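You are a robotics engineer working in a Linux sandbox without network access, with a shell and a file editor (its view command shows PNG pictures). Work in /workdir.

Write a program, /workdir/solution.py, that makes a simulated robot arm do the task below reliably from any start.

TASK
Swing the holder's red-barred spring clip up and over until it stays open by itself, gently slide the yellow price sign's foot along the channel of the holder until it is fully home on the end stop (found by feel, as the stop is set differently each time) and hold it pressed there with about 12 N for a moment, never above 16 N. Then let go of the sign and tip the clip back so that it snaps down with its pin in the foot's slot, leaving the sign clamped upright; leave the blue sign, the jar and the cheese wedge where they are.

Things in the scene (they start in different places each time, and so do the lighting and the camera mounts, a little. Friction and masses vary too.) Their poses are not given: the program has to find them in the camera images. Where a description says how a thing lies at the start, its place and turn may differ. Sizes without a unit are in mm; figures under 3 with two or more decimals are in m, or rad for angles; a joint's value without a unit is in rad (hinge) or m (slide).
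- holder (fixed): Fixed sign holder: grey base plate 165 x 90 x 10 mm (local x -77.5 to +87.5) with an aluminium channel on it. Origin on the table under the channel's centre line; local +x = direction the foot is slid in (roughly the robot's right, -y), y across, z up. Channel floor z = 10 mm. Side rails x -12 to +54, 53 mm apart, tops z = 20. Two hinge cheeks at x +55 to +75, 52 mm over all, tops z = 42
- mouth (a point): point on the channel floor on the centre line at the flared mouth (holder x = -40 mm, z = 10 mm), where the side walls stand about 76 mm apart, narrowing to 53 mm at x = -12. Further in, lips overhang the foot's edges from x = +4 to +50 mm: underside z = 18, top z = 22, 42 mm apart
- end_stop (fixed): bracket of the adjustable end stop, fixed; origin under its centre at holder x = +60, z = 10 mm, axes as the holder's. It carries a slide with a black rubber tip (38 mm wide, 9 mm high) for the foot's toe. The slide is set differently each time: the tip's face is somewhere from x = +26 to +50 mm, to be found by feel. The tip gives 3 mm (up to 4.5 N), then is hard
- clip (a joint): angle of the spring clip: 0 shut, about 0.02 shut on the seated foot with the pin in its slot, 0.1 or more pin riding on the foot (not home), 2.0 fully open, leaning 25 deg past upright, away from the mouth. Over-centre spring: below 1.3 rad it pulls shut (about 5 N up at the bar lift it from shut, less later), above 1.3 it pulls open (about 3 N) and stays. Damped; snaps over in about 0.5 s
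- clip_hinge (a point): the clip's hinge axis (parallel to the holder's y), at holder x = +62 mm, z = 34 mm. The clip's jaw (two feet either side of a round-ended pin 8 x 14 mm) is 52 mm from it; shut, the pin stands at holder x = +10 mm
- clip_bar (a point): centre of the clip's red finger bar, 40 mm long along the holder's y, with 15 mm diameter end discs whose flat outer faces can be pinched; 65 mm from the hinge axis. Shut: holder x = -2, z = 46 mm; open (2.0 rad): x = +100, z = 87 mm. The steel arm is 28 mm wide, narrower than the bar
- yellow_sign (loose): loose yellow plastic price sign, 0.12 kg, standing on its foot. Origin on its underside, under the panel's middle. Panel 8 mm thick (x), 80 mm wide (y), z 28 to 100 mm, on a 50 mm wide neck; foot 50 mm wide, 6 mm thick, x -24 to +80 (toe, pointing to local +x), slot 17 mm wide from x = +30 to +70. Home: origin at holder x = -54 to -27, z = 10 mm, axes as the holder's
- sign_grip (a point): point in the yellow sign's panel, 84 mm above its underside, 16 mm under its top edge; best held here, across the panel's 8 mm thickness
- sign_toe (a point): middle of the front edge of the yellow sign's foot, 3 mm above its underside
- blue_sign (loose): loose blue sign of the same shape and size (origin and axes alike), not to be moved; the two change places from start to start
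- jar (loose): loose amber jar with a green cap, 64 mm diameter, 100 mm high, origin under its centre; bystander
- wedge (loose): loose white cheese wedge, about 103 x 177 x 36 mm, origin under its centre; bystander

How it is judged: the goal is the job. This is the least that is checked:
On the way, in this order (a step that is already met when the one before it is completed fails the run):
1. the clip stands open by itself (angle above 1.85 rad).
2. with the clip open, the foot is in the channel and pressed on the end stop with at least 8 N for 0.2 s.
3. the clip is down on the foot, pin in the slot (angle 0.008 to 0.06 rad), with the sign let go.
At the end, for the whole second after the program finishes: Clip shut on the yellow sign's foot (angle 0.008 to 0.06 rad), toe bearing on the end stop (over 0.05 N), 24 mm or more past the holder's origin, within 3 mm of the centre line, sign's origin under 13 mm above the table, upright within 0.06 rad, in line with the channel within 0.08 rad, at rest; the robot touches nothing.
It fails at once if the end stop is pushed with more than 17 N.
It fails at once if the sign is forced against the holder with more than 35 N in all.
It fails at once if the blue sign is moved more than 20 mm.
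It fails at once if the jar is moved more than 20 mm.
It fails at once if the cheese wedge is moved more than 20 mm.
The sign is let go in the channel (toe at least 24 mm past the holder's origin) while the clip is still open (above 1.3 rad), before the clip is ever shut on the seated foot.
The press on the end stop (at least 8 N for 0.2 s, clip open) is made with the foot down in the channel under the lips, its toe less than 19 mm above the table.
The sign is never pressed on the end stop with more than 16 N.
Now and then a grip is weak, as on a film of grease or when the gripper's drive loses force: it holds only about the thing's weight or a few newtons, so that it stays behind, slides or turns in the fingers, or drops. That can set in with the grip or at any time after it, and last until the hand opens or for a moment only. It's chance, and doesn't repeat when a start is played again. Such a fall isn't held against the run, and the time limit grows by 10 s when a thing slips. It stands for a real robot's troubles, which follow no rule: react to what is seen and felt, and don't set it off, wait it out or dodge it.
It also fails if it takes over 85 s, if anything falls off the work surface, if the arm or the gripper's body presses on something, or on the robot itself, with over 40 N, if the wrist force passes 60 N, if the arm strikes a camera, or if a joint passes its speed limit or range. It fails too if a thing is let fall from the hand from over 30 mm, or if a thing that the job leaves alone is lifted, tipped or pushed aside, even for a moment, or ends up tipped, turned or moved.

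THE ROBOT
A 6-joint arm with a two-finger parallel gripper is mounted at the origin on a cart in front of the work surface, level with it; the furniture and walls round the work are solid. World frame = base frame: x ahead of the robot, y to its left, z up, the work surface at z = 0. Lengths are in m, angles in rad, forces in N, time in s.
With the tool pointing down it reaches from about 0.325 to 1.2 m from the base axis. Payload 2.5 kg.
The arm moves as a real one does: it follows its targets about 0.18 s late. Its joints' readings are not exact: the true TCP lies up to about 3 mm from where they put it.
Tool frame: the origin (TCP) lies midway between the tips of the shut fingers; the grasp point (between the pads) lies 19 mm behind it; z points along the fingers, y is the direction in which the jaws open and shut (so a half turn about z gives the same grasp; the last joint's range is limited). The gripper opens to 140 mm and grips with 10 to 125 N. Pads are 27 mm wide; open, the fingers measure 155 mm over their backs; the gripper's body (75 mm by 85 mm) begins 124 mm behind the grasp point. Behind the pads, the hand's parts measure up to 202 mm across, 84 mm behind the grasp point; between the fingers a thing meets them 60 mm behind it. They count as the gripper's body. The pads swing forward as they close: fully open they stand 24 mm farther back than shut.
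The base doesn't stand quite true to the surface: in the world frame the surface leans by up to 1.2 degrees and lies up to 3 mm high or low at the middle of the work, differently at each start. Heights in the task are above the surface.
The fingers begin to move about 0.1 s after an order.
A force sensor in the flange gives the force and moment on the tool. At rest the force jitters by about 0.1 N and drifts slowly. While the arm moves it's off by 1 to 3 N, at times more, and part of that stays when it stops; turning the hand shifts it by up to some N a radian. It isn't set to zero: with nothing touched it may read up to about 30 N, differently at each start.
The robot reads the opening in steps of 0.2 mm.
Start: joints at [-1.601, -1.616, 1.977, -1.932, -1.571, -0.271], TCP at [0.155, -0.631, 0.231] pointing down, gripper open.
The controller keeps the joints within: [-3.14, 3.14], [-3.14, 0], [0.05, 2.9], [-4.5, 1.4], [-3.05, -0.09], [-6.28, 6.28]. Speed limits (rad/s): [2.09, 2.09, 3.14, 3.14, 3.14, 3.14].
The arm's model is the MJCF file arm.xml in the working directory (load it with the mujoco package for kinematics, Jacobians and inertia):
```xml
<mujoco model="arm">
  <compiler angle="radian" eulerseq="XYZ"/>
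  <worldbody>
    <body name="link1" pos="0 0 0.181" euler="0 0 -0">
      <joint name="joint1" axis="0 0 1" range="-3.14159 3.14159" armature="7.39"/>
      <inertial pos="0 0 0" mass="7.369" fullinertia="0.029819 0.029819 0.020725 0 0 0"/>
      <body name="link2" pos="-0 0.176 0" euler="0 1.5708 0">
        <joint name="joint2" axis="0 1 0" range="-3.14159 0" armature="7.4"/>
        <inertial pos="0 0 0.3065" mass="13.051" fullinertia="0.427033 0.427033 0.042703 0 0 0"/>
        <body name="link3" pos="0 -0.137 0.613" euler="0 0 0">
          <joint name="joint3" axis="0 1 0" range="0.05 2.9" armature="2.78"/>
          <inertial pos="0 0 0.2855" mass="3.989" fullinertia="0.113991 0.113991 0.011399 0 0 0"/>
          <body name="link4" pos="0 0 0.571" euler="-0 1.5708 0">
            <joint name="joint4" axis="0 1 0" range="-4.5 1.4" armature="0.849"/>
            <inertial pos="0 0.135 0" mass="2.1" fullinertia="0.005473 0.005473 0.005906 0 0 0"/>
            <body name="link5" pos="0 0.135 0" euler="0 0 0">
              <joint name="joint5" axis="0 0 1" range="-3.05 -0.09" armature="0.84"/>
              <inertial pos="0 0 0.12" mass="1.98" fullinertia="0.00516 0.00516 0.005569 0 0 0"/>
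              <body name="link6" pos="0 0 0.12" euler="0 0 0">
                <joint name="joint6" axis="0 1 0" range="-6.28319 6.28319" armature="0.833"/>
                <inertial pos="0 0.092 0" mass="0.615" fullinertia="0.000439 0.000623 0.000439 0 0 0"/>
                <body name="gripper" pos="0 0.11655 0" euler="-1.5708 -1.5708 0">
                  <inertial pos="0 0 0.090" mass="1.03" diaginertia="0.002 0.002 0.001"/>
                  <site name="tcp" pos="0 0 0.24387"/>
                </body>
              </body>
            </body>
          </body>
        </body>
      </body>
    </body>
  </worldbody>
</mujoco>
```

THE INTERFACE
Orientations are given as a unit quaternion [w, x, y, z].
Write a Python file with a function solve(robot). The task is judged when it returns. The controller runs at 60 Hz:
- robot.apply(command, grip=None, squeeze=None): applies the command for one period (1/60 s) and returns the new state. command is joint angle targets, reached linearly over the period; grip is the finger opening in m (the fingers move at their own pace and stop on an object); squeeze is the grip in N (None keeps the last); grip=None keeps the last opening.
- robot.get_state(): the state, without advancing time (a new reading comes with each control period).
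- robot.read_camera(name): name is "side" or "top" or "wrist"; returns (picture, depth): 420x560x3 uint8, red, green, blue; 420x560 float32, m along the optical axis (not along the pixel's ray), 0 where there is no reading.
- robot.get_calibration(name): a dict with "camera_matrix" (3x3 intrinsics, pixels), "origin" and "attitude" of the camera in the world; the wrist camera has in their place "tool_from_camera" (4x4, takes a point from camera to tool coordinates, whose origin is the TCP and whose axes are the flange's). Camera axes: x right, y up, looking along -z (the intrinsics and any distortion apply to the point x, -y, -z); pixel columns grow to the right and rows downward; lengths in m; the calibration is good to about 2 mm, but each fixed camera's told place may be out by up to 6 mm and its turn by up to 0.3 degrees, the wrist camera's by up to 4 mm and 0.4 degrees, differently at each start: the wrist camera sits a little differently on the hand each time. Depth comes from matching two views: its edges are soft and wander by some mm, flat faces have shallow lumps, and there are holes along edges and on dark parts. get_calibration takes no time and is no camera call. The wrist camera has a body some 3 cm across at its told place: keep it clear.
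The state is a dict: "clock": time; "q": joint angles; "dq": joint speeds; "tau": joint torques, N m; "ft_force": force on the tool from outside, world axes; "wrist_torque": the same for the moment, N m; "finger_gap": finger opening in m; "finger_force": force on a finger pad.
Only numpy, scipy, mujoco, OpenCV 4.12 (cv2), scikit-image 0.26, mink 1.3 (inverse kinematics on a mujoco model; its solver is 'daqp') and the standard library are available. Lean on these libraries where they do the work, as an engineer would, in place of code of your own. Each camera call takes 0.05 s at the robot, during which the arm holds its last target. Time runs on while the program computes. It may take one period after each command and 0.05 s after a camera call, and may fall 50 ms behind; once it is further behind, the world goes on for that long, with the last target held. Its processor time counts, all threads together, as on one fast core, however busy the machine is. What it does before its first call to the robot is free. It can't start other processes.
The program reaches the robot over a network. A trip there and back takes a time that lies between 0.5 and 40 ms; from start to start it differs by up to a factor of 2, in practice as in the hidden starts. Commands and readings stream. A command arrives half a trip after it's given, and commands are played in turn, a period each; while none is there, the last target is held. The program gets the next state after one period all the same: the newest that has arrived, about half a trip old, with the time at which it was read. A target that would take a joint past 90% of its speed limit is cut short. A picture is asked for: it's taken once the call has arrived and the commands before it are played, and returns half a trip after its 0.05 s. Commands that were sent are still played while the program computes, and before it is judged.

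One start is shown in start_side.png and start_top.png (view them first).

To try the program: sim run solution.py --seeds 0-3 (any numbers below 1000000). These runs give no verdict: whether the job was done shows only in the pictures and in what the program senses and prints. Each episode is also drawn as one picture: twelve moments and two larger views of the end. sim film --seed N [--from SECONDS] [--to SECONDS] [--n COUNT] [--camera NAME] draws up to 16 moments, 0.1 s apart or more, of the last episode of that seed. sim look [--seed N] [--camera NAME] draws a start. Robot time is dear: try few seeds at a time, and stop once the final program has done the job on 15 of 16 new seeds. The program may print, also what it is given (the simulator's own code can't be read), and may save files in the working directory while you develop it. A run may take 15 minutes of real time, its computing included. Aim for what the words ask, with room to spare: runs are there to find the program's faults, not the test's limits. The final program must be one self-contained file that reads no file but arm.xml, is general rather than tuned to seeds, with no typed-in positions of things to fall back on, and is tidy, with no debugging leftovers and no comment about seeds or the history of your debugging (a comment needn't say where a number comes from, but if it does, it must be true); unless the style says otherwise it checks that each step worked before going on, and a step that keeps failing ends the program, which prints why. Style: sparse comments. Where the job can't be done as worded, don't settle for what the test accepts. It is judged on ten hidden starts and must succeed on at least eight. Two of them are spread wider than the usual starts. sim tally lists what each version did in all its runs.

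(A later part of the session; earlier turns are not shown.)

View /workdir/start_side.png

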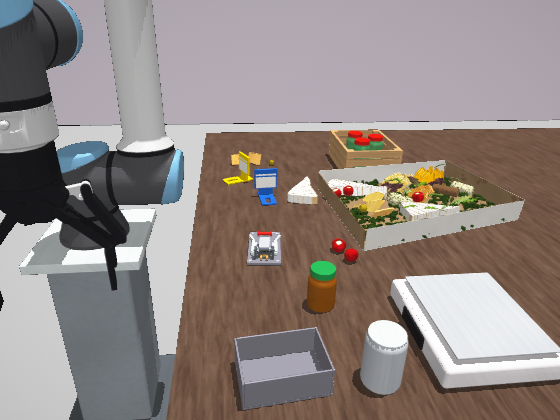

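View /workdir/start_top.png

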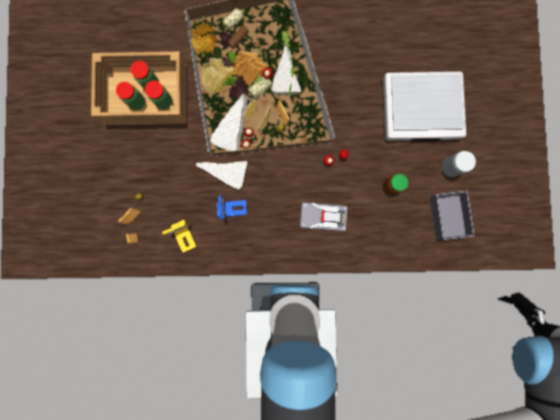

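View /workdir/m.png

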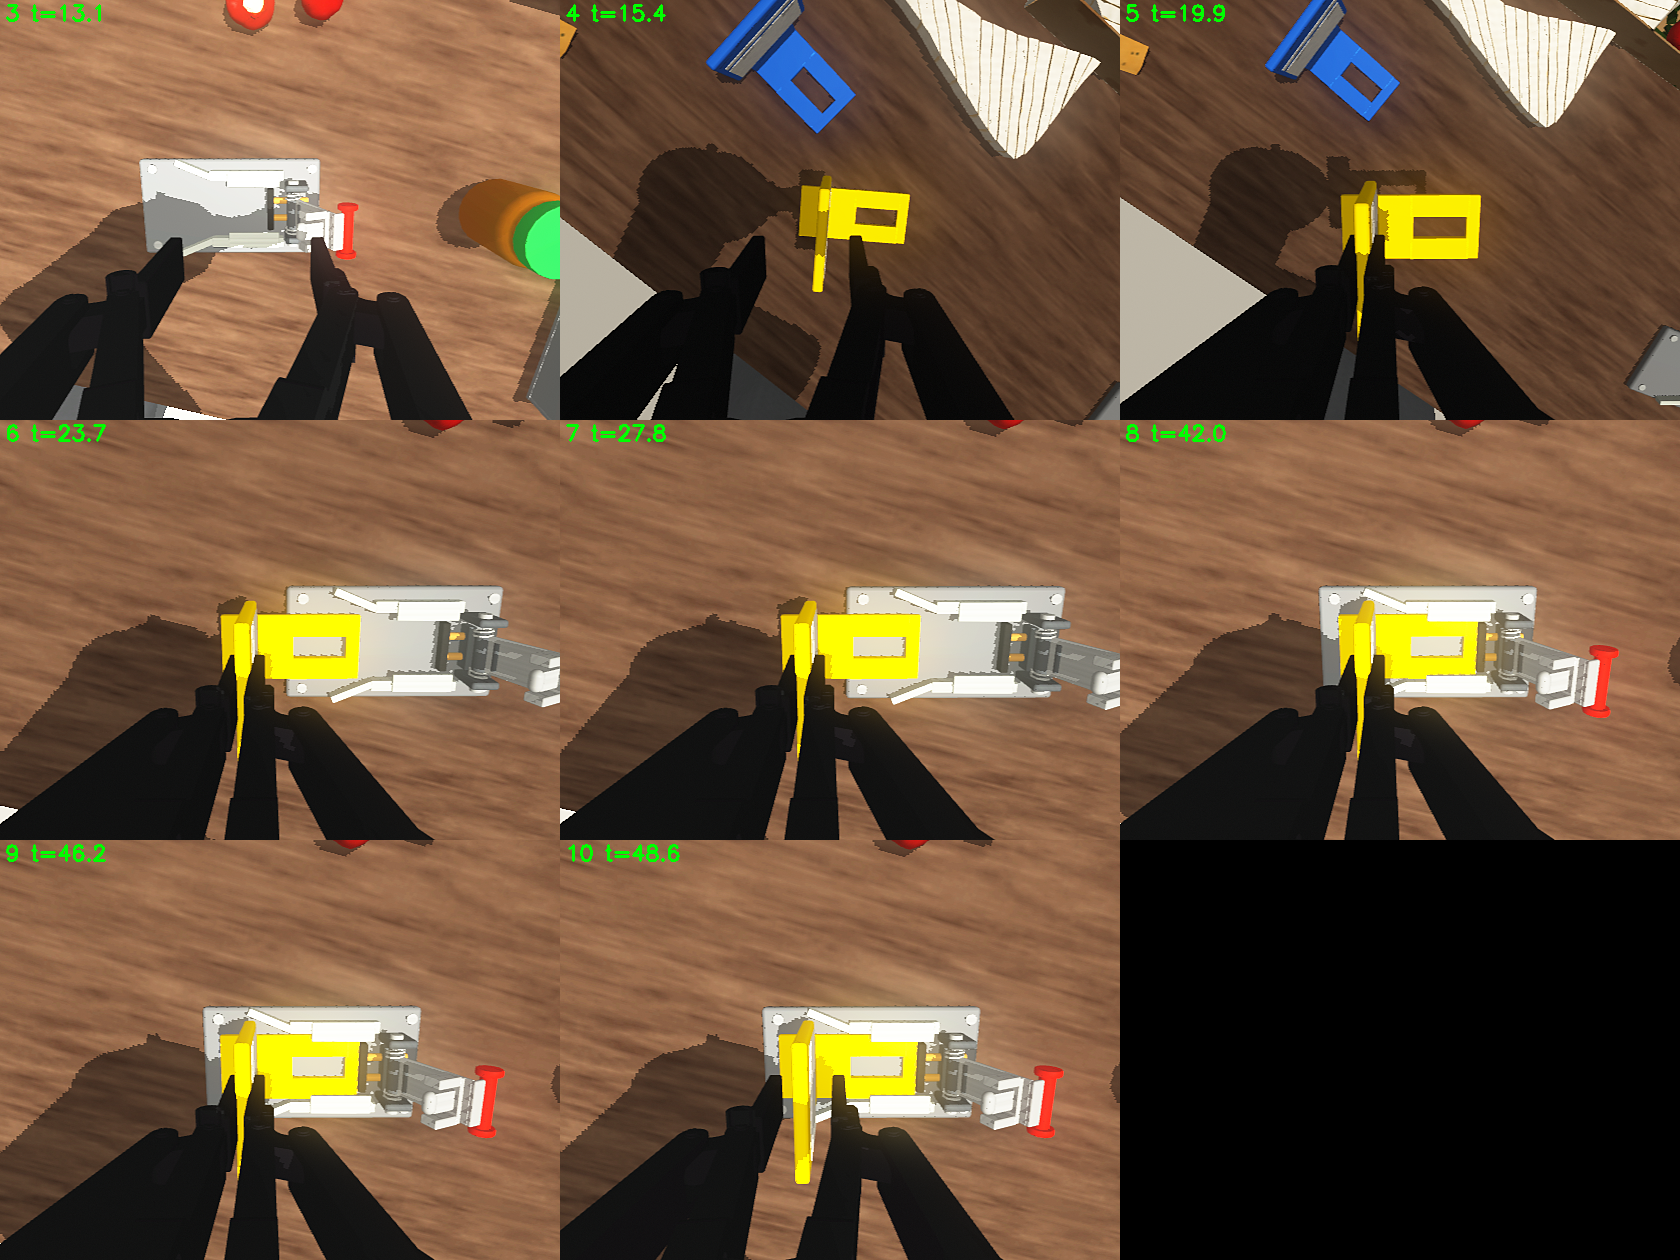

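```bash
cd /workdir; python - <<'E'
s=open('dev/a_head.py').read()
s=s.replace('''ACROSS = np.diag([1.0, -1, -1, 1])
''','''ACROSS = np.diag([1.0, -1, -1, 1])

TRAVEL = 140 * MM  # fingertip height that clears the signs, the jar and the open clip
GRIP_HEIGHT = 65 * MM  # fingertips above the sign's underside
SQUEEZE = 60.0
PRESS = 12.0
CARRY = 15 * MM  # foot above whatever it passes over
HOVER = 0.6 * MM  # foot above the channel floor

# Places of the toe along the holder's x.
RUN_UP = -100 * MM
MOUTH = -18 * MM
LIPS = 4 * MM
FEEL_FROM = 20 * MM
HOME = (24 * MM, 56 * MM)
''')
s=s.replace('''TOE = 80 * MM
''','''FOOTPRINT = MM * np.array([(x, y, 0) for x in (-24, 2, 28, 54, 80) for y in (-25, 0, 25)] + [(0, -40, 0), (0, 40, 0)])
TOE = 80 * MM
''')
s+='''
def corners_of(boxes):
    return np.array([list(itertools.product(*box.T)) for box in boxes])


def toe_of(sign):
    return transform(sign, (TOE, 0, 0))

'''
open('dev/a_head.py','w').write(s)
s=open('dev/b_vision.py').read()
s=s.replace("corners = np.array([list(itertools.product(*box.T)) for box in boxes])","corners = corners_of(boxes)")
s=s.replace("(sat > 130) & (val > 50)\n        self.red","(sat > 110) & (val > 50)\n        self.blue = (hue >= 100) & (hue <= 120) & (sat > 110) & (val > 40)\n        self.red")
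s=s.replace("""    if max(np.median(np.abs(part)) for part in np.split(result.fun, [len(outline)])) > 1.5:
""","""    close = np.abs(result.fun) < 1.5
    if close[:len(outline)].mean() < 0.25 or close[len(outline):].mean() < 0.4:
""")
s=s.replace('''    def table(self):''','''    def cover(self, points):
        """Mask of the convex outline of some world points."""
        hull = cv2.convexHull(self.project(points.reshape(-1, 3)).round().astype(np.int32))
        return cv2.fillConvexPoly(np.zeros(self.depth.shape, np.uint8), hull, 1) > 0

    def table(self):''')
s+='''
# ---------------------------------------------------------------- carrying route

class Chart:
    """Heights of the things on the table, from the top camera, looked up in the holder's frame."""

    def __init__(self, view, table, holder, sign):
        self.view, self.holder = view, holder
        height = np.zeros(view.depth.shape, np.float32)
        height[view.valid] = transform(inv(table), view.points(view.valid))[:, 2]
        height = cv2.medianBlur(height, 3)
        height[ndimage.binary_dilation(view.cover(transform(sign, corners_of(SIGN))), iterations=3)] = 0
        height[view.blue] = np.maximum(height[view.blue], 0.02)
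        self.void = height < -0.03
        height[height < 0.009] = 0
        pixel = view.camera[2, 3] / view.K[0, 0]
        self.height = ndimage.maximum_filter(height, 2 * round(0.01 / pixel) + 1)
        room = ndimage.distance_transform_edt((height == 0) & ~self.void) * pixel
        self.crowding = np.clip(1 - room / 0.04, 0, 1)

    def under(self, xy, heading):
        """Pixels under the sign for each of a row of places and headings."""
        flat = (xy @ (1, 1j))[:, None] + np.exp(1j * heading)[:, None] * (FOOTPRINT @ (1, 1j, 0))
        points = transform(self.holder, np.stack([flat.real, flat.imag, np.zeros(flat.shape)], -1))
        pixels = self.view.project(points).round().astype(int)[..., ::-1]
        return tuple(np.clip(pixels, 0, np.array(self.height.shape) - 1).transpose(2, 0, 1))

    def route(self, start):
        """The lowest, then roomiest and shortest, curve from a sign pose to the channel's axis."""
        u = np.linspace(0, 1, 40)
        best = (np.inf,)
        for toe in (RUN_UP, MOUTH):
            goal = np.array([toe - TOE, 0])
            if toe == RUN_UP and self.height[self.under(goal[None], np.zeros(1))].any():
                continue
            line = goal - start[:2, 3]
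            side = line[::-1] * (1, -1) / max(norm(line), 0.1)
            bends = np.linspace(-0.24, 0.24, 9)
            for first, second, turned in itertools.product(bends, bends, (u, u ** 2, 1 - (1 - u) ** 3)):
                bow = 3 * u * (1 - u) * ((1 - u) * first + u * second)
                xy = start[:2, 3] + np.outer(u, line) + np.outer(bow, side)
                if norm(xy @ self.holder[:2, :2].T + self.holder[:2, 3], axis=1)[3:-3].min() < 0.34:
                    continue
                heading = yaw(start) * (1 - turned)
                pixels = self.under(xy, heading)
                top, length = self.height[pixels].max(), norm(np.diff(xy, axis=0), axis=1).sum()
                cost = (length + 10 * top + (top > 0) + 50 * self.void[pixels].mean()
                        + 0.5 * self.crowding[pixels].max() + self.crowding[pixels].mean())
                if cost < best[0]:
                    best = (cost, top, length, CubicSpline(u, np.c_[xy, heading]))
            if best[0] < np.inf and best[1] == 0:
                break
        if best[0] == np.inf:
            raise GiveUp("there is no route to the holder within the arm's reach")
        return best[1:]

'''
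open('dev/b_vision.py','w').write(s)
s=open('dev/a_head.py').read().replace("from scipy.optimize","from scipy.interpolate import CubicSpline\nfrom scipy.optimize"); open('dev/a_head.py','w').write(s)
E
cat > dev/d_job.py <<'E'

# ---------------------------------------------------------------- job

class Job:
    """The steps of the task. Poses of the sign are kept in the holder's frame."""

    def __init__(self, robot):
        self.arm = Arm(robot)
        self.home = self.arm.target
        self.holder = self.chart = self.sign = None
        self.in_hand = self.held_view = self.held_mask = None
        self.hover = HOVER
        self.pressed_at = None

    def attempt(self, step):
        for _ in range(TRIES):
            try:
                return step()
            except StepFailed as failure:
                reason = f"{step.__name__}: {failure}"
                print(f"{self.arm.state['clock']:.1f} s, {reason}")
        raise GiveUp(f"{reason} ({TRIES} tries)")

    def rise(self):
        self.arm.rise_to(self.holder[2, 3] + TRAVEL)

    def survey(self):
        view = self.arm.look_from_top()
        table = view.table()
        self.holder, sign = spot_holder(view, table), spot_sign(view, table)
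        self.sign = inv(self.holder) @ sign
        self.chart = Chart(view, table, self.holder, sign)

    def measure_holder(self):
        """Two views a quarter turn apart give the holder's pose and the wrist camera's mounting error."""
        arm, rough = self.arm, self.holder
        arm.move(rough @ shift(0, -0.02, TRAVEL + 0.02) @ ALONG, 0.45)
        poses, axes = [], []
        for viewpoint in (shift(0, -0.02, 0.09) @ ALONG, shift(-0.01, 0, 0.09) @ ACROSS):
            arm.move(rough @ viewpoint)
            poses.append(fit_holder(arm.look(), rough))
            axes.append(arm.tool[:3, :2])
        error = np.linalg.solve((axes[0] - axes[1])[:2], (poses[1] - poses[0])[:2, 3])
        twist = yaw(inv(poses[0]) @ poses[1])
        if norm(error) > 0.01 or abs(twist) > 0.025:
            raise StepFailed("two views of the holder disagree")
        arm.wrist_camera = shift(*error) @ arm.wrist_camera
        self.holder = pose(axes[0] @ error) @ poses[0] @ pose(rotvec=(0, 0, twist / 2))

    # ------------------------------------------------------------ clip

    def open_clip(self):
        arm = self.arm

        def pinch(angle):
            return self.holder @ pose(bar_at(angle) - (0, 0, 0.014)) @ ACROSS

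        def still_pinched(_):
            if not 0.035 < arm.gap < 0.044:
                raise StepFailed("the bar is not between the fingers")

        if clip_angle(arm.look(0), self.holder) > 1.85:
            return
        try:
            arm.step(grip=0.065, squeeze=20)
            arm.move(shift(z=0.035) @ pinch(0), 0.15)
            arm.move(pinch(0), 0.08, limit=12.0)
            arm.ease_fingers(0.034, 0.06)
            arm.grip(0.03)
            arm.follow(lambda u: pinch(1.9 * u), 2.6, limit=30.0, watch=still_pinched)
            arm.wait(0.2)
        finally:
            arm.grip(0.075)
            self.rise()
            arm.wait(0.2)
        angle = clip_angle(arm.look(0.1), self.holder)
        if angle < 1.85:
            raise StepFailed(f"the clip did not stay open ({angle:.2f} rad)")

    def shut_clip(self):
        """Push the bar over the spring's dead centre with the shut fingers."""
        arm = self.arm

        def behind_bar(u):
            return self.holder @ pose(bar_at(2.0 - 0.95 * u) + (0.022 - 0.01 * u, 0, -0.01)) @ ALONG

        try:
            arm.step(grip=0.0, squeeze=40)
            arm.move(shift(z=0.06) @ behind_bar(0))
            arm.move(behind_bar(0), 0.1, limit=10.0)
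            arm.follow(behind_bar, 1.9)
            arm.wait(0.3)
        finally:
            self.rise()
        arm.step(grip=0.12)
        arm.move(self.holder @ shift(self.sign[0, 3] + 0.015, 0, TRAVEL) @ ALONG)
        view = arm.look()
        angle = clip_angle(view, self.holder)
        if angle > 1.3:
            raise StepFailed("the clip is still open")
        if angle > 0.07:
            raise GiveUp(f"the clip's pin is riding on the foot ({angle:.2f} rad)")
        return view, angle

    # ------------------------------------------------------------ sign

    def find_sign(self):
        arm = self.arm
        above = self.holder @ pose((*self.sign[:2, 3], TRAVEL + 0.01), (0, 0, yaw(self.sign))) @ ALONG
        arm.step(grip=0.1)
        arm.move(above)
        view = arm.look()
        try:
            self.sign = inv(self.holder) @ fit_sign(view, spot_sign(view, view.table()))
        except StepFailed:
            arm.move(shift(z=0.08) @ arm.target)
            arm.move(self.home, 0.45)
            view = arm.look_from_top()
            self.sign = inv(self.chart.holder) @ spot_sign(view, view.table())
            raise
        if tilt(self.sign) > 0.5:
            raise GiveUp("the yellow sign has fallen over")

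    def grasp(self):
        arm = self.arm
        grasp = self.holder @ self.sign @ shift(z=GRIP_HEIGHT) @ ALONG
        arm.step(grip=0.036, squeeze=SQUEEZE)
        arm.move(grasp @ shift(z=-0.055), 0.15)
        arm.move(grasp, 0.1, limit=10.0)
        arm.ease_fingers(0.004, 0.05)
        self.in_hand = inv(grasp) @ self.holder @ self.sign
        arm.grip(0.0)
        self.feel_grip()

    def holding(self, sign):
        """The tool pose that puts the held sign at a pose."""
        return self.holder @ sign @ inv(self.in_hand)

    def feel_grip(self, _=None):
        if self.arm.state["finger_force"] < SQUEEZE / 2 or not 0.003 < self.arm.gap < 0.0095:
            raise StepFailed("the fingers have no firm hold on the sign")

    def measure_grip(self):
        """Fit the sign's pose in the hand, and keep the picture to compare later ones with."""
        view = self.arm.look(0.3)
        tool = self.arm.tool
        seen = fit_sign(view, tool @ self.in_hand)
        change = inv(tool @ self.in_hand) @ seen
        self.in_hand = inv(tool) @ seen
        if norm(change[:3, 3]) > 0.005 or norm(rotvec(change)) > 0.08:
            raise StepFailed("the sign has slipped in the fingers")
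        self.held_view = view
        self.held_mask = ndimage.binary_erosion(view.yellow & view.cover(transform(seen, corners_of(SIGN))), iterations=2)

    def watch_grip(self, tick):
        self.feel_grip()
        if tick % 24 == 0:
            view, before = self.arm.look(0), self.held_view
            sunk = np.median((view.depth - before.depth)[self.held_mask & view.valid & before.valid])
            if view.yellow[self.held_mask].mean() < 0.8 or not abs(sunk) < 0.003:
                raise StepFailed("the sign has slipped in the fingers")

    def carry(self):
        """Bring the sign to just above the channel's mouth, low over the table where there is room."""
        arm, start = self.arm, self.sign
        at_mouth = toe_of(start)[0] > PLATE[0, 0, 0] and abs(toe_of(start)[1]) < 0.015 and abs(yaw(start)) < 0.25
        ground = 0.0 if at_mouth else start[2, 3]
        if not at_mouth:
            top, length, curve = self.chart.route(start)
        arm.move(self.holding(pose((*start[:2, 3], ground + CARRY), (0, 0, yaw(start)))), 0.05, limit=15.0)
        self.measure_grip()
        if not at_mouth:
            def path(u):
                x, y, heading = curve(u)
                return self.holding(pose((x, y, (1 - u) * ground + top + CARRY), (0, 0, heading)))

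            arm.move(path(0), 0.15)
            seconds = 0.4 + max(length / 0.16, abs(yaw(start)) / 0.8)
            # Above an obstacle there is nowhere to set a slipping sign down, so the check comes after it.
            arm.follow(path, seconds, limit=15.0, watch=None if top else self.watch_grip)
            self.measure_grip()
            arm.move(self.holding(shift(curve(1)[0], 0, CARRY)), 0.08, limit=10.0)
        arm.move(self.holding(shift(MOUTH - TOE, 0, CARRY)), 0.1, limit=10.0)
        self.measure_grip()

    def comply(self, place, advance, rest=0.0):
        """One period of sliding that gives way sideways and upwards; returns the push along the channel."""
        force = self.arm.force(self.holder)
        give = (0.3 * deadband(force[1], 1.0), 0.35 * deadband(force[2] - rest, 0.7))
        place += DT * MM * np.r_[advance, np.clip(give, -2.5, 2.5)]
        place[1:] = np.clip(place[1:], (-0.004, FLOOR - 0.002), (0.004, FLOOR + 0.003))
        self.arm.step(self.holding(pose(place)))
        self.feel_grip()
        return -self.arm.force(self.holder)[0]

    def slide_and_press(self, toe):
        """Slide in until the end stop is felt, hold the press, then ease off to a light touch."""
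        arm = self.arm
        place = np.array([toe - TOE, 0, FLOOR + self.hover])
        arm.move(self.holding(pose(place)), 0.03, limit=15.0)
        arm.wait(0.2)
        arm.tare()
        push = 0.0
        while place[0] + TOE < FEEL_FROM:
            push = self.comply(place, 15.0)
            if push > 5.0:
                self.hover -= 0.6 * MM
                raise StepFailed("the foot is caught short of the end stop")
        held, deadline = 0.0, arm.state["clock"] + 18
        while held < 0.7:
            push = self.comply(place, np.interp(push, (1.5, 3, PRESS - 4, PRESS, PRESS + 2), (7, 2.5, 1.8, 0, -2)))
            held = held + DT if abs(push - PRESS) < 1.2 else 0.0
            if place[0] + TOE > HOME[1] + 0.008 or arm.state["clock"] > deadline:
                raise StepFailed("the press did not build up")
        view = arm.look(0)
        self.sign = inv(self.holder) @ fit_sign(view, arm.tool @ self.in_hand)
        self.pressed_at = toe_of(self.sign)[0]
        if not HOME[0] < self.pressed_at < HOME[1] or toe_of(self.sign)[2] > FLOOR + 0.003:
            raise StepFailed("the foot was not pressed on the end stop")
        for _ in range(round(2.5 / DT)):
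            push = self.comply(place, np.clip(1.2 * (2.5 - push), -3, 1), rest=1.5)

    def let_go(self):
        """Open slowly, so that the stop's spring cannot throw the sign back."""
        self.arm.ease_fingers(0.014, 0.005)
        self.arm.grip(0.03)
        self.in_hand = None

    def put_down(self):
        """After a fault: take the load off, lower the sign onto what is under it and open the hand."""
        arm = self.arm
        self.sign = inv(self.holder) @ arm.tool @ self.in_hand
        if toe_of(self.sign)[0] > 0:
            arm.step(self.holder @ shift(x=-0.001) @ inv(self.holder) @ arm.tool)
            arm.move(self.holder @ shift(x=-0.005) @ inv(self.holder) @ arm.target, 0.05, limit=40.0)
        with suppress(StepFailed):
            self.sign = inv(self.holder) @ fit_sign(arm.look(0.25), arm.tool @ self.in_hand)
            foot = transform(self.sign, FOOTPRINT[:-2])
            on_plate = np.all((foot > PLATE[0, 0])[:, :2] & (foot < PLATE[0, 1])[:, :2], axis=1)
            drop = (foot[:, 2] - FLOOR * on_plate).min()
            if drop > 0.002 and arm.gap > 0.003:
                arm.move(shift(z=0.001 - drop) @ arm.target, 0.04, limit=6.0)
        arm.ease_fingers(0.02, 0.025)
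        arm.grip(0.07)
        self.in_hand = None

    def check_seated(self, view):
        self.sign = inv(self.holder) @ fit_sign(view, self.holder @ self.sign)
        toe = toe_of(self.sign)
        if toe[0] < self.pressed_at - 0.0045:
            raise StepFailed("the toe has come off the end stop")
        if abs(toe[1]) > 0.003 or self.sign[2, 3] > FLOOR + 0.003 or tilt(self.sign) > 0.06 or abs(yaw(self.sign)) > 0.08:
            raise StepFailed("the sign does not stand true in the channel")

    def seat_sign(self):
        try:
            self.find_sign()
            self.grasp()
            toe = toe_of(self.sign)
            if LIPS - 0.002 < toe[0] < HOME[1] and abs(toe[1]) < 0.005 and toe[2] < FLOOR + 0.005:
                self.measure_grip()
                self.slide_and_press(min(toe[0], FEEL_FROM))
            else:
                self.carry()
                self.slide_and_press(MOUTH)
            self.let_go()
            self.check_seated(self.arm.look(0))
        except StepFailed:
            if self.in_hand is not None:
                self.put_down()
            raise
        finally:
            if self.in_hand is None:
                self.rise()

    def run(self):
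        for step in (self.survey, self.measure_holder, self.open_clip, self.seat_sign):
            self.attempt(step)
        view, angle = self.attempt(self.shut_clip)
        self.check_seated(view)
        print(f"Done: clip at {angle:.3f} rad, toe {toe_of(self.sign)[0] / MM:.1f} mm past the holder's origin.")


def solve(robot):
    try:
        Job(robot).run()
    except (StepFailed, GiveUp) as failure:
        print(f"Stopped: {failure}")
E
sed -i 's/^import itertools$/import itertools\nfrom contextlib import suppress/' dev/a_head.py
cat > dev/hooks.py <<'E'

def _hook(name):
    f=getattr(Job,name)
    def g(self,*a,**k):
        mark(name,H=self.holder)
        r=f(self,*a,**k)
        t='%.1f %s'%(self.arm.state['clock'],name)
        if name=='measure_grip':
            G=shift(z=GRIP_HEIGHT)@ALONG@self.in_hand; print(t,G[:3,3]*1e3,rotvec(G))
        elif name in('find_sign','check_seated','slide_and_press','put_down'): print(t,self.sign[:3,3]*1e3,rotvec(self.sign))
        return r
    g.__name__=name; setattr(Job,name,g)
for _n in 'measure_holder open_clip shut_clip find_sign grasp measure_grip carry slide_and_press let_go put_down check_seated'.split(): _hook(_n)
_route=Chart.route
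def _r(self,s):
    o=_route(self,s); print('route top %.3f len %.2f end %.3f'%(o[0],o[1],o[2](1)[0])); return o
Chart.route=_r
E
cat > dev/mk.sh <<'E'
cd /workdir; cat dev/a_head.py dev/b_vision.py dev/c_arm.py dev/d_job.py > solution.py; cat solution.py dev/wrap.py dev/hooks.py "$@" > dev/run.py
E
sh dev/mk.sh
cat > dev/t3.py <<'E'
import pickle,time,sys,glob
exec(open('solution.py').read())
ims=[]
def topview(f):
    if 'p1_' in f:
        v=pickle.load(open(f,'rb'))['top']; return v['rgb'],View(v['rgb'],v['dep'],v['K'],v['T']@np.diag([1,-1,-1,1.]))
    _,n,o,c,s=pickle.load(open(f,'rb'))['shots'][0]
    return o[0],View(*o,c['camera_matrix'],pose(c["origin"], Rotation.from_quat(c["attitude"], scalar_first=True).as_rotvec()))
for f in sys.argv[1:]:
    rgb,v=topview(f); tb=v.table(); H=spot_holder(v,tb); S=spot_sign(v,tb); t=time.time(); ch=Chart(v,tb,H,S); top,l,c=ch.route(inv(H)@S); print(f,time.time()-t,top,l,c(1))
    im=rgb[...,::-1].copy(); im[ch.height>0]=im[ch.height>0]//2+np.array([0,0,100],np.uint8); im[ch.void]//=3
    k=c(np.linspace(0,1,12)); r,cc=ch.under(k[:,:2],k[:,2]); im[r,cc]=(255,255,255)
    ims.append(cv2.resize(im[130:300,100:420],None,fx=1.75,fy=1.75))
while len(ims)%3: ims.append(ims[0]*0)
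cv2.imwrite('m.png',np.vstack([np.hstack(ims[i:i+3]) for i in range(0,len(ims),3)]))
E
OMP_NUM_THREADS=1 python dev/t3.py dev/p1_0.pkl dev/p1_1.pkl
```

View /workdir/m.png

```text
dev/p1_0.pkl 0.07959151268005371 0.0 0.5430414453057936 [-1.80000000e-01 -1.03338020e-19  1.35525272e-20]
dev/p1_1.pkl 0.1101083755493164 0.0 0.2760718110429491 [-1.80000000e-01  0.00000000e+00 -3.38813179e-21]
```

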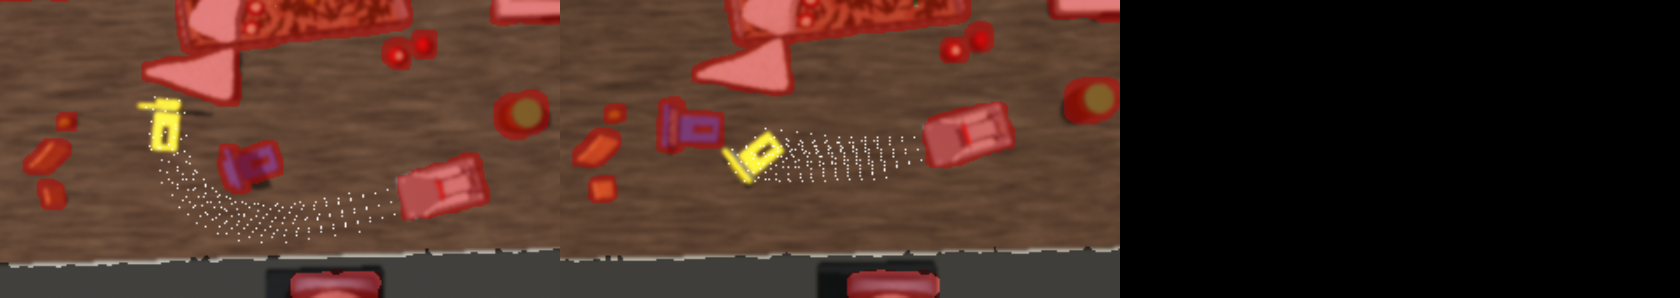

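```bash
cd /workdir; sim run dev/run.py --seeds 2-4
```

```text
seed 2: ran (46.0 s, 0.27 s of it while the program computed)
  peaks (forces smoothed over 0.04 s; joint_speed as a share of its limit): {'wrist_N': 13.87, 'joint_speed': 0.58}
  printed:
    14.2 find_sign [-499.569  295.239    0.076] [-0.009  0.001 -1.916]
    route top 0.000 len 0.53 end -0.180
    17.6 measure_grip [-0.436 -0.03  -0.21 ] [ 0.009  0.002 -0.003]
    22.8 measure_grip [-0.396 -0.291 -0.186] [ 0.006 -0.001 -0.004]
    24.6 measure_grip [-0.394 -0.258 -0.18 ] [ 0.004 -0.001 -0.005]
    36.4 slide_and_press [-38.295   0.092  11.883] [ 0.008  0.02  -0.001]
    38.4 check_seated [-41.37    0.214  10.09 ] [ 0.002  0.001 -0.006]
    44.6 check_seated [-41.661   0.396  10.129] [ 0.001 -0.001  0.01 ]
    Done: clip at 0.028 rad, toe 38.3 mm past the holder's origin.
    log 18abf4fe
seed 3: ran (45.46 s, 0.32 s of it while the program computed)
  peaks (forces smoothed over 0.04 s; joint_speed as a share of its limit): {'wrist_N': 15.16, 'joint_speed': 0.57}
  printed:
    14.0 find_sign [-485.023 -129.897   -3.281] [-0.005 -0.006  0.781]
    route top 0.033 len 0.36 end -0.180
    17.4 measure_grip [-0.01   0.154  0.167] [-0.001  0.006 -0.004]
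    21.0 measure_grip [0.045 0.209 0.203] [ 0.     0.005 -0.005]
    23.2 measure_grip [-0.189  0.192  0.237] [-0.     0.008 -0.005]
    35.7 slide_and_press [-33.069  -0.116  11.703] [0.005 0.018 0.001]
    37.8 check_seated [-36.191   0.172  10.264] [-0.001 -0.002 -0.001]
    44.0 check_seated [-36.96    0.244  10.036] [ 0.004 -0.     0.009]
    Done: clip at 0.030 rad, toe 43.0 mm past the holder's origin.
    log d006e56c
seed 4: ran (44.27 s, 0.37 s of it while the program computed)
  peaks (forces smoothed over 0.04 s; joint_speed as a share of its limit): {'wrist_N': 18.16, 'joint_speed': 0.7}
  printed:
    14.2 find_sign [-319.915  -81.139   -0.764] [-0.003 -0.005  0.848]
    route top 0.035 len 0.24 end -0.098
    17.7 measure_grip [-0.023 -0.011  0.013] [0.003 0.003 0.006]
    20.6 measure_grip [-0.053  0.04   0.069] [-0.001  0.004  0.005]
    22.1 measure_grip [-0.06   0.124  0.124] [0.004 0.004 0.004]
    34.6 slide_and_press [-29.817   0.203  11.741] [ 0.002  0.016 -0.001]
    36.7 check_seated [-32.939   0.423  10.363] [ 0.003 -0.    -0.006]
    42.9 check_seated [-33.572   0.344  10.303] [ 0.004 -0.     0.015]
    Done: clip at 0.034 rad, toe 46.4 mm past the holder's origin.
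    log 9b2ec5de
seed 2 drawn, picture: /workdir/pics/film_7_2.png
seed 3 drawn, picture: /workdir/pics/film_7_3.png
seed 4 drawn, picture: /workdir/pics/film_7_4.png
3 run
```

```bash
cd /workdir; python dev/t3.py dev/log_18abf4fe.pkl dev/log_d006e56c.pkl dev/log_9b2ec5de.pkl; python dev/an.py 9b2ec5de open_clip:15 slide_and_press:15 let_go:6 shut_clip:15 | cut -c1-150
```

View /workdir/m.png

```text
dev/log_18abf4fe.pkl 0.22609400749206543 0.0 0.5430414453057936 [-1.80000000e-01 -1.03338020e-19  1.35525272e-20]
dev/log_d006e56c.pkl 0.33934950828552246 0.03257716 0.35860757290916473 [-1.80000000e-01  1.77876919e-19  1.69406589e-21]
dev/log_9b2ec5de.pkl 0.10992908477783203 0.035095945 0.25047009485927874 [-9.80000000e-02  1.07149668e-19  1.69406589e-21]
[('measure_holder', 0.1), ('open_clip', 5.2), ('find_sign', 11.4), ('grasp', 14.3), ('carry', 16.7), ('measure_grip', 17.3), ('measure_grip', 20.2), (
-- open_clip
5.15 [-11.29  -3.96  87.18] [-11.28  -3.97  87.17] [-0.17 -0.19 -0.1 ] [-0.01  0.   -0.  ] 139.9 0.0
5.40 [-5.92 -2.08 75.74] [-10.76  -3.69  86.15] [-0.48 -0.49 -0.23] [-0.01  0.04  0.  ] 109.3 0.0
5.65 [-1.81 -0.63 66.97] [-4.62 -1.6  72.94] [-0.53  0.36 -0.34] [ 0.02 -0.02  0.  ] 64.9 0.0
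5.90 [-1.86 -0.46 57.2 ] [-2.   -0.65 66.31] [ 0.22 -0.04  0.15] [0.01 0.   0.  ] 64.9 0.0
6.15 [-1.97 -0.1  37.2 ] [-1.89 -0.22 52.99] [-0.23  0.04 -0.53] [ 0.01 -0.    0.01] 64.9 0.0
6.40 [-2. -0. 32.] [-1.98 -0.14 36.21] [ 0.3   0.21 -0.25] [ 0.   -0.01  0.  ] 64.9 0.0
6.65 [-2. -0. 32.] [-2.   -0.06 32.23] [ 0.01 -0.03  0.16] [ 0.02 -0.01 -0.  ] 57.4 0.0
6.90 [-2. -0. 32.] [-2.   -0.01 32.  ] [0.04 0.3  0.11] [ 0.02 -0.01 -0.01] 42.4 0.0
7.15 [-2. -0. 32.] [-2.01  0.01 32.08] [ 0.13 -2.16  4.02] [-0.79  0.04 -0.02] 39.1 19.7
7.40 [-1.93 -0.   32.38] [-2.01  0.01 32.08] [-0.03 -1.97  3.84] [-0.76  0.01 -0.03] 39.1 19.7
7.65 [-1.05 -0.   36.29] [-1.87 -0.18 32.77] [-0.61  2.89 -6.57] [1.03 0.26 0.04] 39.1 20.1
7.90 [ 2.24 -0.   45.87] [-0.71 -0.25 37.62] [-2.33  5.52 -9.23] [1.52 0.79 0.02] 39.1 20.3
8.15 [10.52 -0.   59.87] [ 3.23 -0.26 48.04] [-4.41  3.73 -8.28] [1.23 1.83 0.02] 39.1 20.3
8.40 [25.53  0.   73.95] [12.47 -0.23 62.14] [-8.92  0.55 -4.26] [0.45 3.14 0.01] 39.1 20.5
8.65 [45.64  0.   83.03] [28.31 -0.14 75.46] [-10.71  -2.78   3.1 ] [-0.99  3.96  0.  ] 39.1 21.1
8.90 [65.91 -0.   85.  ] [48.63 -0.06 83.4 ] [-9.65 -7.56 11.42] [-2.62  3.28  0.01] 39.1 22.0
9.15 [81.54 -0.   82.11] [68.45  0.03 84.61] [-3.2  -8.64 14.52] [-3.1   1.45  0.02] 39.1 22.5
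9.40 [90.55 -0.   78.52] [83.15  0.02 81.65] [ 0.45 -8.43 11.89] [-2.84  0.03  0.03] 39.1 22.6
9.65 [93.79 -0.   76.83] [91.26 -0.01 78.44] [ 2.62 -6.92 10.07] [-2.42 -0.63  0.02] 39.1 22.6
9.90 [94.05 -0.   76.68] [93.99  0.01 77.09] [ 3.51 -6.65  9.01] [-2.24 -0.84  0.02] 39.1 22.6
10.15 [94.05 -0.   76.68] [94.3  -0.01 76.9 ] [ 3.   -6.66  8.9 ] [-2.29 -0.79  0.02] 39.1 22.6
10.40 [94.05 -0.   76.68] [94.05  0.02 76.7 ] [-0.44  0.17  0.06] [ 0.01  0.   -0.  ] 75.0 0.0
10.65 [94.13 -0.27 91.59] [94.03 -0.12 77.33] [ 0.05 -0.17 -0.92] [0.01 0.   0.  ] 75.0 0.0
10.90 [ 94.35  -1.03 133.43] [ 94.17  -0.52 100.9 ] [ 0.23 -1.   -0.78] [0.01 0.   0.  ] 75.0 0.0
11.15 [ 94.39  -1.14 139.49] [ 94.49  -0.56 133.95] [-0.05 -0.18  1.31] [ 0.02 -0.01  0.  ] 75.0 0.0
-- slide_and_press
22.09 [-98.18  -0.08  79.93] [-98.18  -0.18  79.84] [ 0.11  0.1  -0.01] [ 0.   -0.    0.01] 6.3 58.3
22.34 [-98.2    0.07  76.95] [-98.18  -0.14  79.5 ] [-0.09  0.19 -0.13] [-0.    0.01  0.  ] 6.3 58.3
22.59 [-98.21   0.14  75.48] [-98.18  -0.03  76.4 ] [ 0.28  0.2  -0.64] [ 0.01 -0.    0.  ] 6.3 58.3
22.84 [-98.21   0.14  75.48] [-98.2    0.01  75.42] [ 0.33 -0.12 -0.43] [0.02 0.01 0.01] 6.3 58.3
23.09 [-95.71   0.14  75.48] [-97.93   0.05  75.37] [ 0.16 -0.11 -0.32] [0.02 0.02 0.02] 6.3 58.3
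23.34 [-91.96   0.14  75.48] [-95.02   0.02  75.37] [-0.01  0.05 -0.49] [ 0.01 -0.    0.  ] 6.3 58.3
23.59 [-88.21   0.14  75.48] [-91.31   0.03  75.37] [ 0.12  0.28 -0.76] [ 0.02 -0.    0.  ] 6.3 58.3
23.84 [-84.46   0.14  75.48] [-87.56   0.03  75.37] [ 0.26  0.23 -0.3 ] [ 0.02 -0.    0.  ] 6.3 58.3
24.09 [-80.71   0.14  75.48] [-83.82   0.04  75.38] [-0.03  0.21  0.1 ] [0.01 0.01 0.  ] 6.3 58.3
24.34 [-76.96   0.14  75.48] [-80.07   0.04  75.39] [ 0.01  0.28 -0.25] [0.02 0.03 0.01] 6.3 58.3
24.59 [-73.21   0.14  75.48] [-76.34   0.07  75.4 ] [-0.41 -0.2  -0.45] [0.03 0.05 0.01] 6.3 58.4
24.84 [-69.46   0.14  75.48] [-72.58   0.06  75.41] [-0.1   0.38  0.19] [0.03 0.07 0.01] 6.3 58.4
25.09 [-65.71   0.14  75.48] [-68.83   0.09  75.43] [0.21 0.4  0.07] [0.04 0.09 0.01] 6.3 58.4
25.34 [-61.96   0.14  75.48] [-65.09   0.1   75.44] [-0.02 -0.1  -0.18] [0.03 0.1  0.01] 6.3 58.4
25.59 [-59.28   0.14  75.48] [-61.39   0.11  75.45] [0.02 0.33 0.04] [0.04 0.11 0.01] 6.3 58.4
25.84 [-57.53   0.14  75.48] [-59.04   0.12  75.46] [-0.16  0.28  0.19] [0.05 0.14 0.  ] 6.3 58.4
26.09 [-55.78   0.14  75.5 ] [-57.26   0.12  75.46] [-0.47  0.2   0.17] [0.05 0.14 0.01] 6.3 58.4
26.34 [-54.03   0.14  75.51] [-55.5    0.11  75.46] [-0.36  0.1  -0.07] [0.05 0.13 0.01] 6.3 58.4
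26.59 [-52.28   0.14  75.51] [-53.76   0.11  75.48] [-0.06  0.31  0.11] [0.04 0.14 0.01] 6.3 58.4
26.84 [-50.53   0.14  75.51] [-52.01   0.1   75.48] [-0.28 -0.06  0.21] [0.04 0.13 0.01] 6.3 58.4
27.09 [-48.78   0.14  75.51] [-50.26   0.12  75.48] [-0.38 -0.35  0.36] [0.03 0.14 0.01] 6.3 58.4
27.34 [-47.03   0.14  75.52] [-48.5    0.12  75.48] [-0.34  0.26  0.5 ] [0.05 0.13 0.01] 6.3 58.4
27.59 [-45.28   0.14  75.53] [-46.75   0.11  75.49] [-0.19  0.05  0.55] [0.03 0.13 0.  ] 6.3 58.4
27.84 [-43.53   0.14  75.53] [-45.01   0.11  75.51] [0.07 0.02 0.57] [0.04 0.12 0.01] 6.3 58.4
28.09 [-41.78   0.14  75.54] [-43.25   0.11  75.51] [-0.22 -0.16  0.13] [0.04 0.12 0.01] 6.3 58.4
28.34 [-40.03   0.14  75.54] [-41.51   0.1   75.51] [0.2  0.41 0.23] [0.04 0.11 0.01] 6.3 58.4
28.59 [-38.28   0.14  75.54] [-39.76   0.08  75.49] [-0.08  0.06  0.31] [0.05 0.11 0.02] 6.3 58.4
28.84 [-36.53   0.14  75.55] [-38.01   0.11  75.51] [-0.13  0.2   0.14] [0.04 0.12 0.01] 6.3 58.4
29.09 [-34.78   0.14  75.55] [-36.25   0.1   75.52] [-0.06  0.26  0.2 ] [0.04 0.12 0.01] 6.3 58.4
29.34 [-33.03   0.14  75.55] [-34.5    0.12  75.52] [0.21 0.06 0.01] [0.04 0.12 0.01] 6.3 58.4
29.59 [-31.28   0.14  75.55] [-32.78   0.1   75.51] [-0.21  0.08  0.06] [0.04 0.31 0.01] 6.3 58.4
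29.84 [-29.78   0.14  75.55] [-31.17   0.13  75.55] [-2.34  0.01  0.88] [-0.04  1.    0.01] 6.3 58.6
30.09 [-29.13   0.14  75.67] [-30.01   0.16  75.62] [-3.87 -0.17  1.9 ] [-0.16  1.55 -0.  ] 6.3 58.7
30.34 [-28.59   0.14  75.88] [-29.51   0.22  75.83] [-6.72 -0.79  3.47] [-0.32  2.54 -0.04] 6.3 58.9
30.59 [-28.19   0.14  76.19] [-29.17   0.24  76.1 ] [-9.05 -0.85  4.24] [-0.41  3.38 -0.06] 6.3 58.9
30.84 [-27.95   0.14  76.49] [-28.89   0.19  76.36] [-9.87 -0.82  3.28] [-0.32  3.87 -0.04] 6.3 58.5
31.09 [-27.8    0.14  76.66] [-28.73   0.12  76.56] [-10.43  -0.25   1.29] [-0.11  4.13  0.01] 6.2 58.4
31.34 [-27.66   0.14  76.72] [-28.62   0.07  76.65] [-10.67   0.02   0.73] [0.   4.37 0.03] 6.2 58.4
31.59 [-27.59   0.14  76.76] [-28.54   0.08  76.71] [-11.11  -0.16   0.69] [0.02 4.62 0.03] 6.2 58.4
31.84 [-27.57   0.14  76.79] [-28.5    0.07  76.74] [-11.44   0.14   0.73] [0.03 4.73 0.03] 6.2 58.4
32.23 [-27.9    0.14  76.8 ] [-28.48   0.06  76.76] [-11.48   0.1    0.5 ] [0.06 4.76 0.04] 6.2 58.4
32.48 [-28.65   0.14  76.74] [-28.79  -0.    76.69] [-8.78  0.52 -1.34] [0.22 3.67 0.06] 6.2 58.7
32.73 [-29.4    0.14  76.49] [-29.2   -0.05  76.51] [-4.53  1.02 -3.44] [0.47 2.07 0.1 ] 6.2 59.1
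32.98 [-29.95   0.14  76.22] [-29.84  -0.01  76.29] [-3.4   0.62 -1.79] [0.28 1.69 0.06] 6.2 59.7
33.23 [-30.32   0.14  76.06] [-30.29   0.04  76.1 ] [-3.23  0.22 -1.02] [0.13 1.43 0.05] 6.2 59.9
33.48 [-30.55   0.14  75.97] [-30.61   0.06  75.98] [-2.91  0.12 -0.57] [0.09 1.29 0.03] 6.2 60.0
33.73 [-30.73   0.14  75.9 ] [-30.81   0.07  75.91] [-2.68  0.17 -0.2 ] [0.05 1.18 0.03] 6.2 60.1
33.98 [-30.86   0.14  75.84] [-30.97   0.08  75.84] [-2.38  0.1   0.  ] [0.02 1.1  0.02] 6.2 60.1
34.23 [-30.91   0.14  75.81] [-31.07   0.08  75.81] [-2.23  0.1   0.01] [0.01 1.05 0.02] 6.2 60.1
34.48 [-30.95   0.14  75.79] [-31.12   0.09  75.77] [-2.28  0.14  0.12] [-0.    1.02  0.02] 6.2 60.1
-- let_go
34.62 [-30.95   0.14  75.77] [-31.14   0.11  75.77] [-0.02 -0.04  0.26] [-0.   -0.   -0.01] 6.2 60.2
34.73 [-30.95   0.14  75.77] [-31.15   0.09  75.75] [-0.09 -0.05  0.28] [-0.01 -0.    0.01] 6.2 60.2
34.83 [-30.95   0.14  75.77] [-31.15   0.08  75.73] [-0.03  0.26 -0.72] [0.05 0.03 0.01] 6.9 40.3
34.92 [-30.95   0.14  75.77] [-31.15   0.05  75.7 ] [-0.06  0.2  -1.11] [0.13 0.06 0.02] 7.2 27.2
35.02 [-30.95   0.14  75.77] [-31.18   0.03  75.67] [ 0.1   0.76 -2.08] [0.25 0.15 0.05] 7.6 13.7
35.12 [-30.95   0.14  75.77] [-31.15   0.02  75.66] [-0.01  0.45 -0.89] [0.12 0.02 0.02] 7.9 3.8
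35.23 [-30.95   0.14  75.77] [-31.09   0.11  75.75] [ 0.59 -0.04  0.52] [-0.03 -0.31 -0.01] 8.4 1.0
35.33 [-30.95   0.14  75.77] [-31.06   0.12  75.76] [ 0.92 -0.28  0.32] [-0.04 -0.41 -0.02] 9.0 0.8
35.42 [-30.95   0.14  75.77] [-31.05   0.1   75.75] [ 1.   -0.46  0.18] [-0.04 -0.5  -0.01] 9.5 0.7
35.52 [-30.95   0.14  75.77] [-31.03   0.09  75.74] [ 1.29 -0.2  -0.  ] [-0.02 -0.61 -0.02] 9.9 0.6
35.62 [-30.95   0.14  75.77] [-31.02   0.08  75.73] [ 1.72 -0.14 -0.32] [-0.01 -0.71 -0.01] 10.4 0.4
35.73 [-30.95   0.14  75.77] [-30.99   0.08  75.73] [ 2.01 -0.21 -0.52] [-0.02 -0.8  -0.01] 10.9 0.3
35.83 [-30.95   0.14  75.77] [-30.99   0.07  75.71] [ 1.82 -0.18 -0.63] [-0.02 -0.78 -0.02] 11.4 0.3
35.92 [-30.95   0.14  75.77] [-30.97   0.09  75.74] [2.53 0.03 0.11] [-0.03 -0.97 -0.01] 12.0 0.1
36.02 [-30.95   0.14  75.77] [-30.95   0.15  75.78] [ 2.68 -0.    0.2 ] [ 0.02 -1.03 -0.01] 12.3 0.0
36.12 [-30.95   0.14  75.77] [-30.95   0.15  75.79] [ 2.32 -0.17  0.22] [ 0.02 -1.03 -0.01] 12.8 0.0
36.23 [-30.95   0.14  75.77] [-30.94   0.14  75.77] [ 2.52 -0.1   0.34] [ 0.03 -1.02 -0.02] 13.4 0.0
36.33 [-30.95   0.14  75.77] [-30.95   0.15  75.78] [ 2.33 -0.09  0.13] [ 0.03 -1.04 -0.01] 13.9 0.0
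36.42 [-30.95   0.14  75.77] [-30.95   0.13  75.76] [ 2.58 -0.11 -0.07] [ 0.02 -1.03 -0.02] 29.2 0.0
36.52 [-30.95   0.14  75.77] [-30.95   0.14  75.77] [ 2.44 -0.01  0.13] [ 0.02 -1.03 -0.02] 29.9 0.0
36.62 [-30.95   0.14  75.77] [-30.95   0.14  75.77] [2.65 0.08 0.23] [ 0.02 -1.03 -0.01] 29.9 0.0
-- shut_clip
37.36 [-30.6   -1.03 140.17] [-30.65  -0.34 127.44] [0.19 0.45 1.11] [-0.  0.  0.] 29.9 0.0
37.61 [ -4.48  -1.04 139.66] [-28.68  -0.84 139.4 ] [-1.05  0.4   0.12] [-0.01  0.15 -0.  ] 1.1 0.0
37.86 [ 76.66  -1.07 138.07] [ 11.76  -0.56 139.38] [-1.42 -0.57  1.73] [-0.01  0.19  0.01] 0.0 0.0
38.11 [121.14  -1.09 137.2 ] [ 86.55  -0.27 137.94] [2.12 0.96 1.18] [-0.01 -0.2  -0.01] 0.0 0.0
38.36 [121.85  -1.02 133.54] [118.89  -0.92 137.2 ] [0.7  1.01 0.17] [-0.02 -0.12 -0.  ] 0.0 0.0
38.61 [121.72  -0.58 109.28] [121.74  -0.73 129.33] [0.29 1.15 0.88] [-0.02 -0.02 -0.  ] 0.0 0.0
38.86 [121.57  -0.1   82.84] [121.73  -0.32 103.75] [ 0.87 -0.44  0.23] [-0.02 -0.02 -0.  ] 0.0 0.0
39.11 [121.54  -0.    77.2 ] [121.53  -0.21  81.89] [0.31 1.08 0.22] [-0.01 -0.    0.  ] 0.0 0.0
39.36 [119.95  -0.    78.12] [121.35  -0.06  77.54] [0.25 0.48 0.41] [-0.03 -0.02  0.01] 0.0 0.0
39.61 [112.86  -0.    81.67] [118.78  -0.02  78.75] [ 0.24  1.17 -0.05] [-0.01 -0.04  0.  ] 0.0 0.0
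39.86 [99.39 -0.   86.35] [110.55   0.    82.55] [1.3  0.31 0.12] [ 0.   -0.53 -0.  ] -0.0 2.2
40.11 [82.21 -0.   88.99] [97.22  0.88 87.73] [ 8.17 -0.82  9.07] [-0.32 -2.74 -0.02] -0.0 3.6
40.36 [66.35 -0.   88.4 ] [79.64  0.44 89.21] [2.88 1.19 3.29] [ 0.14 -0.78 -0.01] -0.0 1.0
40.61 [56.19 -0.   86.48] [64.61  0.1  88.06] [0.3  1.03 0.85] [ 0.   -0.12  0.  ] -0.0 0.1
40.86 [52.71 -0.   85.53] [55.66 -0.01 86.28] [0.42 0.59 0.28] [-0.01 -0.    0.01] -0.0 0.0
41.11 [52.56 -0.   85.49] [52.85 -0.01 85.55] [0.14 0.33 0.24] [-0.02 -0.    0.01] -0.0 0.0
41.36 [52.57 -0.02 86.75] [52.58  0.   85.49] [0.32 0.59 0.27] [-0.03 -0.01  0.  ] -0.0 0.0
41.61 [ 52.75  -0.62 119.77] [52.55 -0.41 92.09] [-0.05  0.4  -1.02] [-0.01 -0.02 -0.  ] -0.0 0.0
41.86 [ 52.86  -0.98 139.72] [ 52.83  -0.41 125.19] [-0.18  0.35  1.5 ] [-0.01 -0.01  0.  ] -0.0 0.0
42.11 [ 27.36  -0.63 139.82] [ 51.17  -0.74 138.83] [1.58 0.57 0.08] [-0.03 -0.15 -0.  ] 26.6 0.0
42.36 [-16.9   -0.02 140.  ] [ 15.79  -0.11 139.84] [-0.12 -0.13  0.78] [-0.02 -0.02  0.01] 89.1 0.0
42.61 [-17.94  -0.   140.  ] [-14.69   0.01 140.01] [0.11 0.65 0.29] [-0.02  0.1   0.01] 120.0 0.0
```

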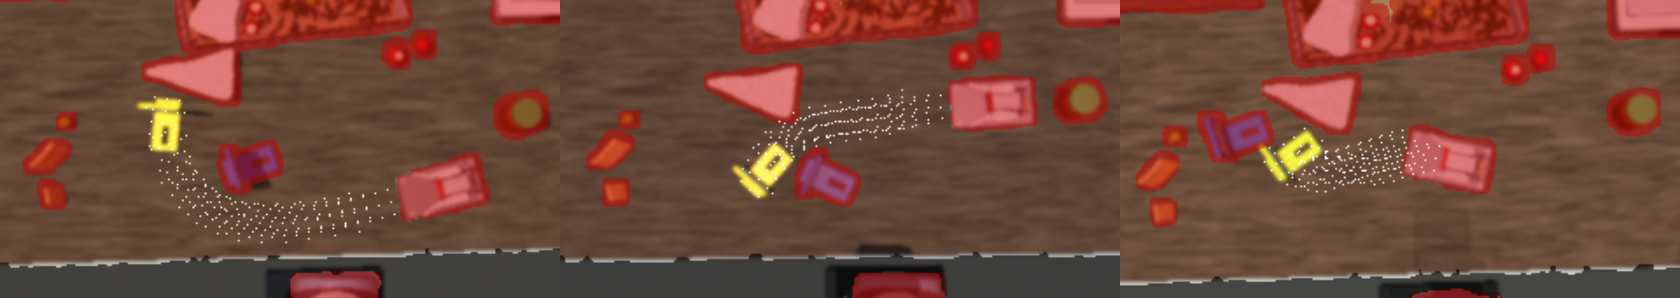

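```bash
cd /workdir; python - <<'E'
s=open('dev/d_job.py').read()
s=s.replace("""(0, 0, twist / 2))
""","""(0, 0, twist / 2))
        self.chart.holder[:3, :3] = self.holder[:3, :3]
        self.sign = inv(self.chart.holder) @ rough @ self.sign
""")
s=s.replace("squeeze=20","squeeze=15").replace("Chart(view, table, self.holder, sign)","Chart(view, table, self.holder.copy(), sign)")
open('dev/d_job.py','w').write(s)
s=open('dev/b_vision.py').read()
s=s.replace("round(0.01 / pixel)","round(0.014 / pixel)")
open('dev/b_vision.py','w').write(s)
E
cat > dev/closeup.py <<'E'

def _close(self,tag):
    a=self.arm; a.step(grip=0.0); P=self.holder@pose((.06,-.078,.035),(0,0,.12))@ALONG
    a.move(shift(z=.11)@P); a.move(P,.15); a.wait(.4)
    for i in range(4):
        v=a.look(.05); mark('close',tag=tag,cam=v.camera,K=v.K,H=self.holder,shot=len(_L['shots'])-1)
    self.rise()
def _run(self):
    for step in (self.survey, self.measure_holder, self.open_clip): self.attempt(step)
    _close(self,'rest'); self.attempt(self.seat_sign); _close(self,'released'); view,angle=self.attempt(self.shut_clip); self.check_seated(view); _close(self,'shut'); self.arm.wait(2); _close(self,'later')
Job.run=_run
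E
sh dev/mk.sh dev/closeup.py; sim run dev/run.py --seeds 5-6
```

```text
seed 5: ran (61.87 s, 0.27 s of it while the program computed)
  peaks (forces smoothed over 0.04 s; joint_speed as a share of its limit): {'wrist_N': 12.77, 'joint_speed': 0.57}
  printed:
    18.2 find_sign [-401.016 -343.062   -1.615] [0.001 0.002 1.509]
    route top 0.000 len 0.41 end -0.180
    21.6 measure_grip [ 0.008 -0.367 -0.113] [-0.007  0.002 -0.005]
    25.9 measure_grip [ 0.075 -0.296 -0.066] [-0.007  0.002 -0.004]
    27.8 measure_grip [-0.061 -0.268 -0.165] [-0.007  0.002 -0.001]
    40.1 slide_and_press [-31.812  -0.039  11.678] [ 0.     0.02  -0.004]
    42.2 check_seated [-34.977  -0.082  10.24 ] [ 0.004  0.002 -0.009]
    51.8 check_seated [-35.632   0.414  10.035] [0.01  0.002 0.02 ]
    log 2955b917
seed 6: ran (59.2 s, 0.28 s of it while the program computed)
  peaks (forces smoothed over 0.04 s; joint_speed as a share of its limit): {'wrist_N': 15.59, 'joint_speed': 0.69}
  printed:
    17.6 find_sign [-308.712  -24.849   -1.506] [ 0.008 -0.002 -0.938]
    route top 0.000 len 0.13 end -0.180
    21.1 measure_grip [0.389 0.116 0.289] [-0.003  0.003 -0.002]
    23.6 measure_grip [0.405 0.261 0.23 ] [-0.005  0.003 -0.005]
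    25.4 measure_grip [0.225 0.189 0.333] [-0.008  0.005 -0.004]
    37.5 slide_and_press [-34.275  -0.29   11.746] [0.002 0.018 0.001]
    39.6 check_seated [-37.525  -0.155  10.276] [-0.001 -0.001 -0.003]
    49.1 check_seated [-38.3     0.237  10.035] [0.006 0.001 0.003]
    log 4fc81e62
seed 5 drawn, picture: /workdir/pics/film_9_5.png
seed 6 drawn, picture: /workdir/pics/film_9_6.png
2 run
```

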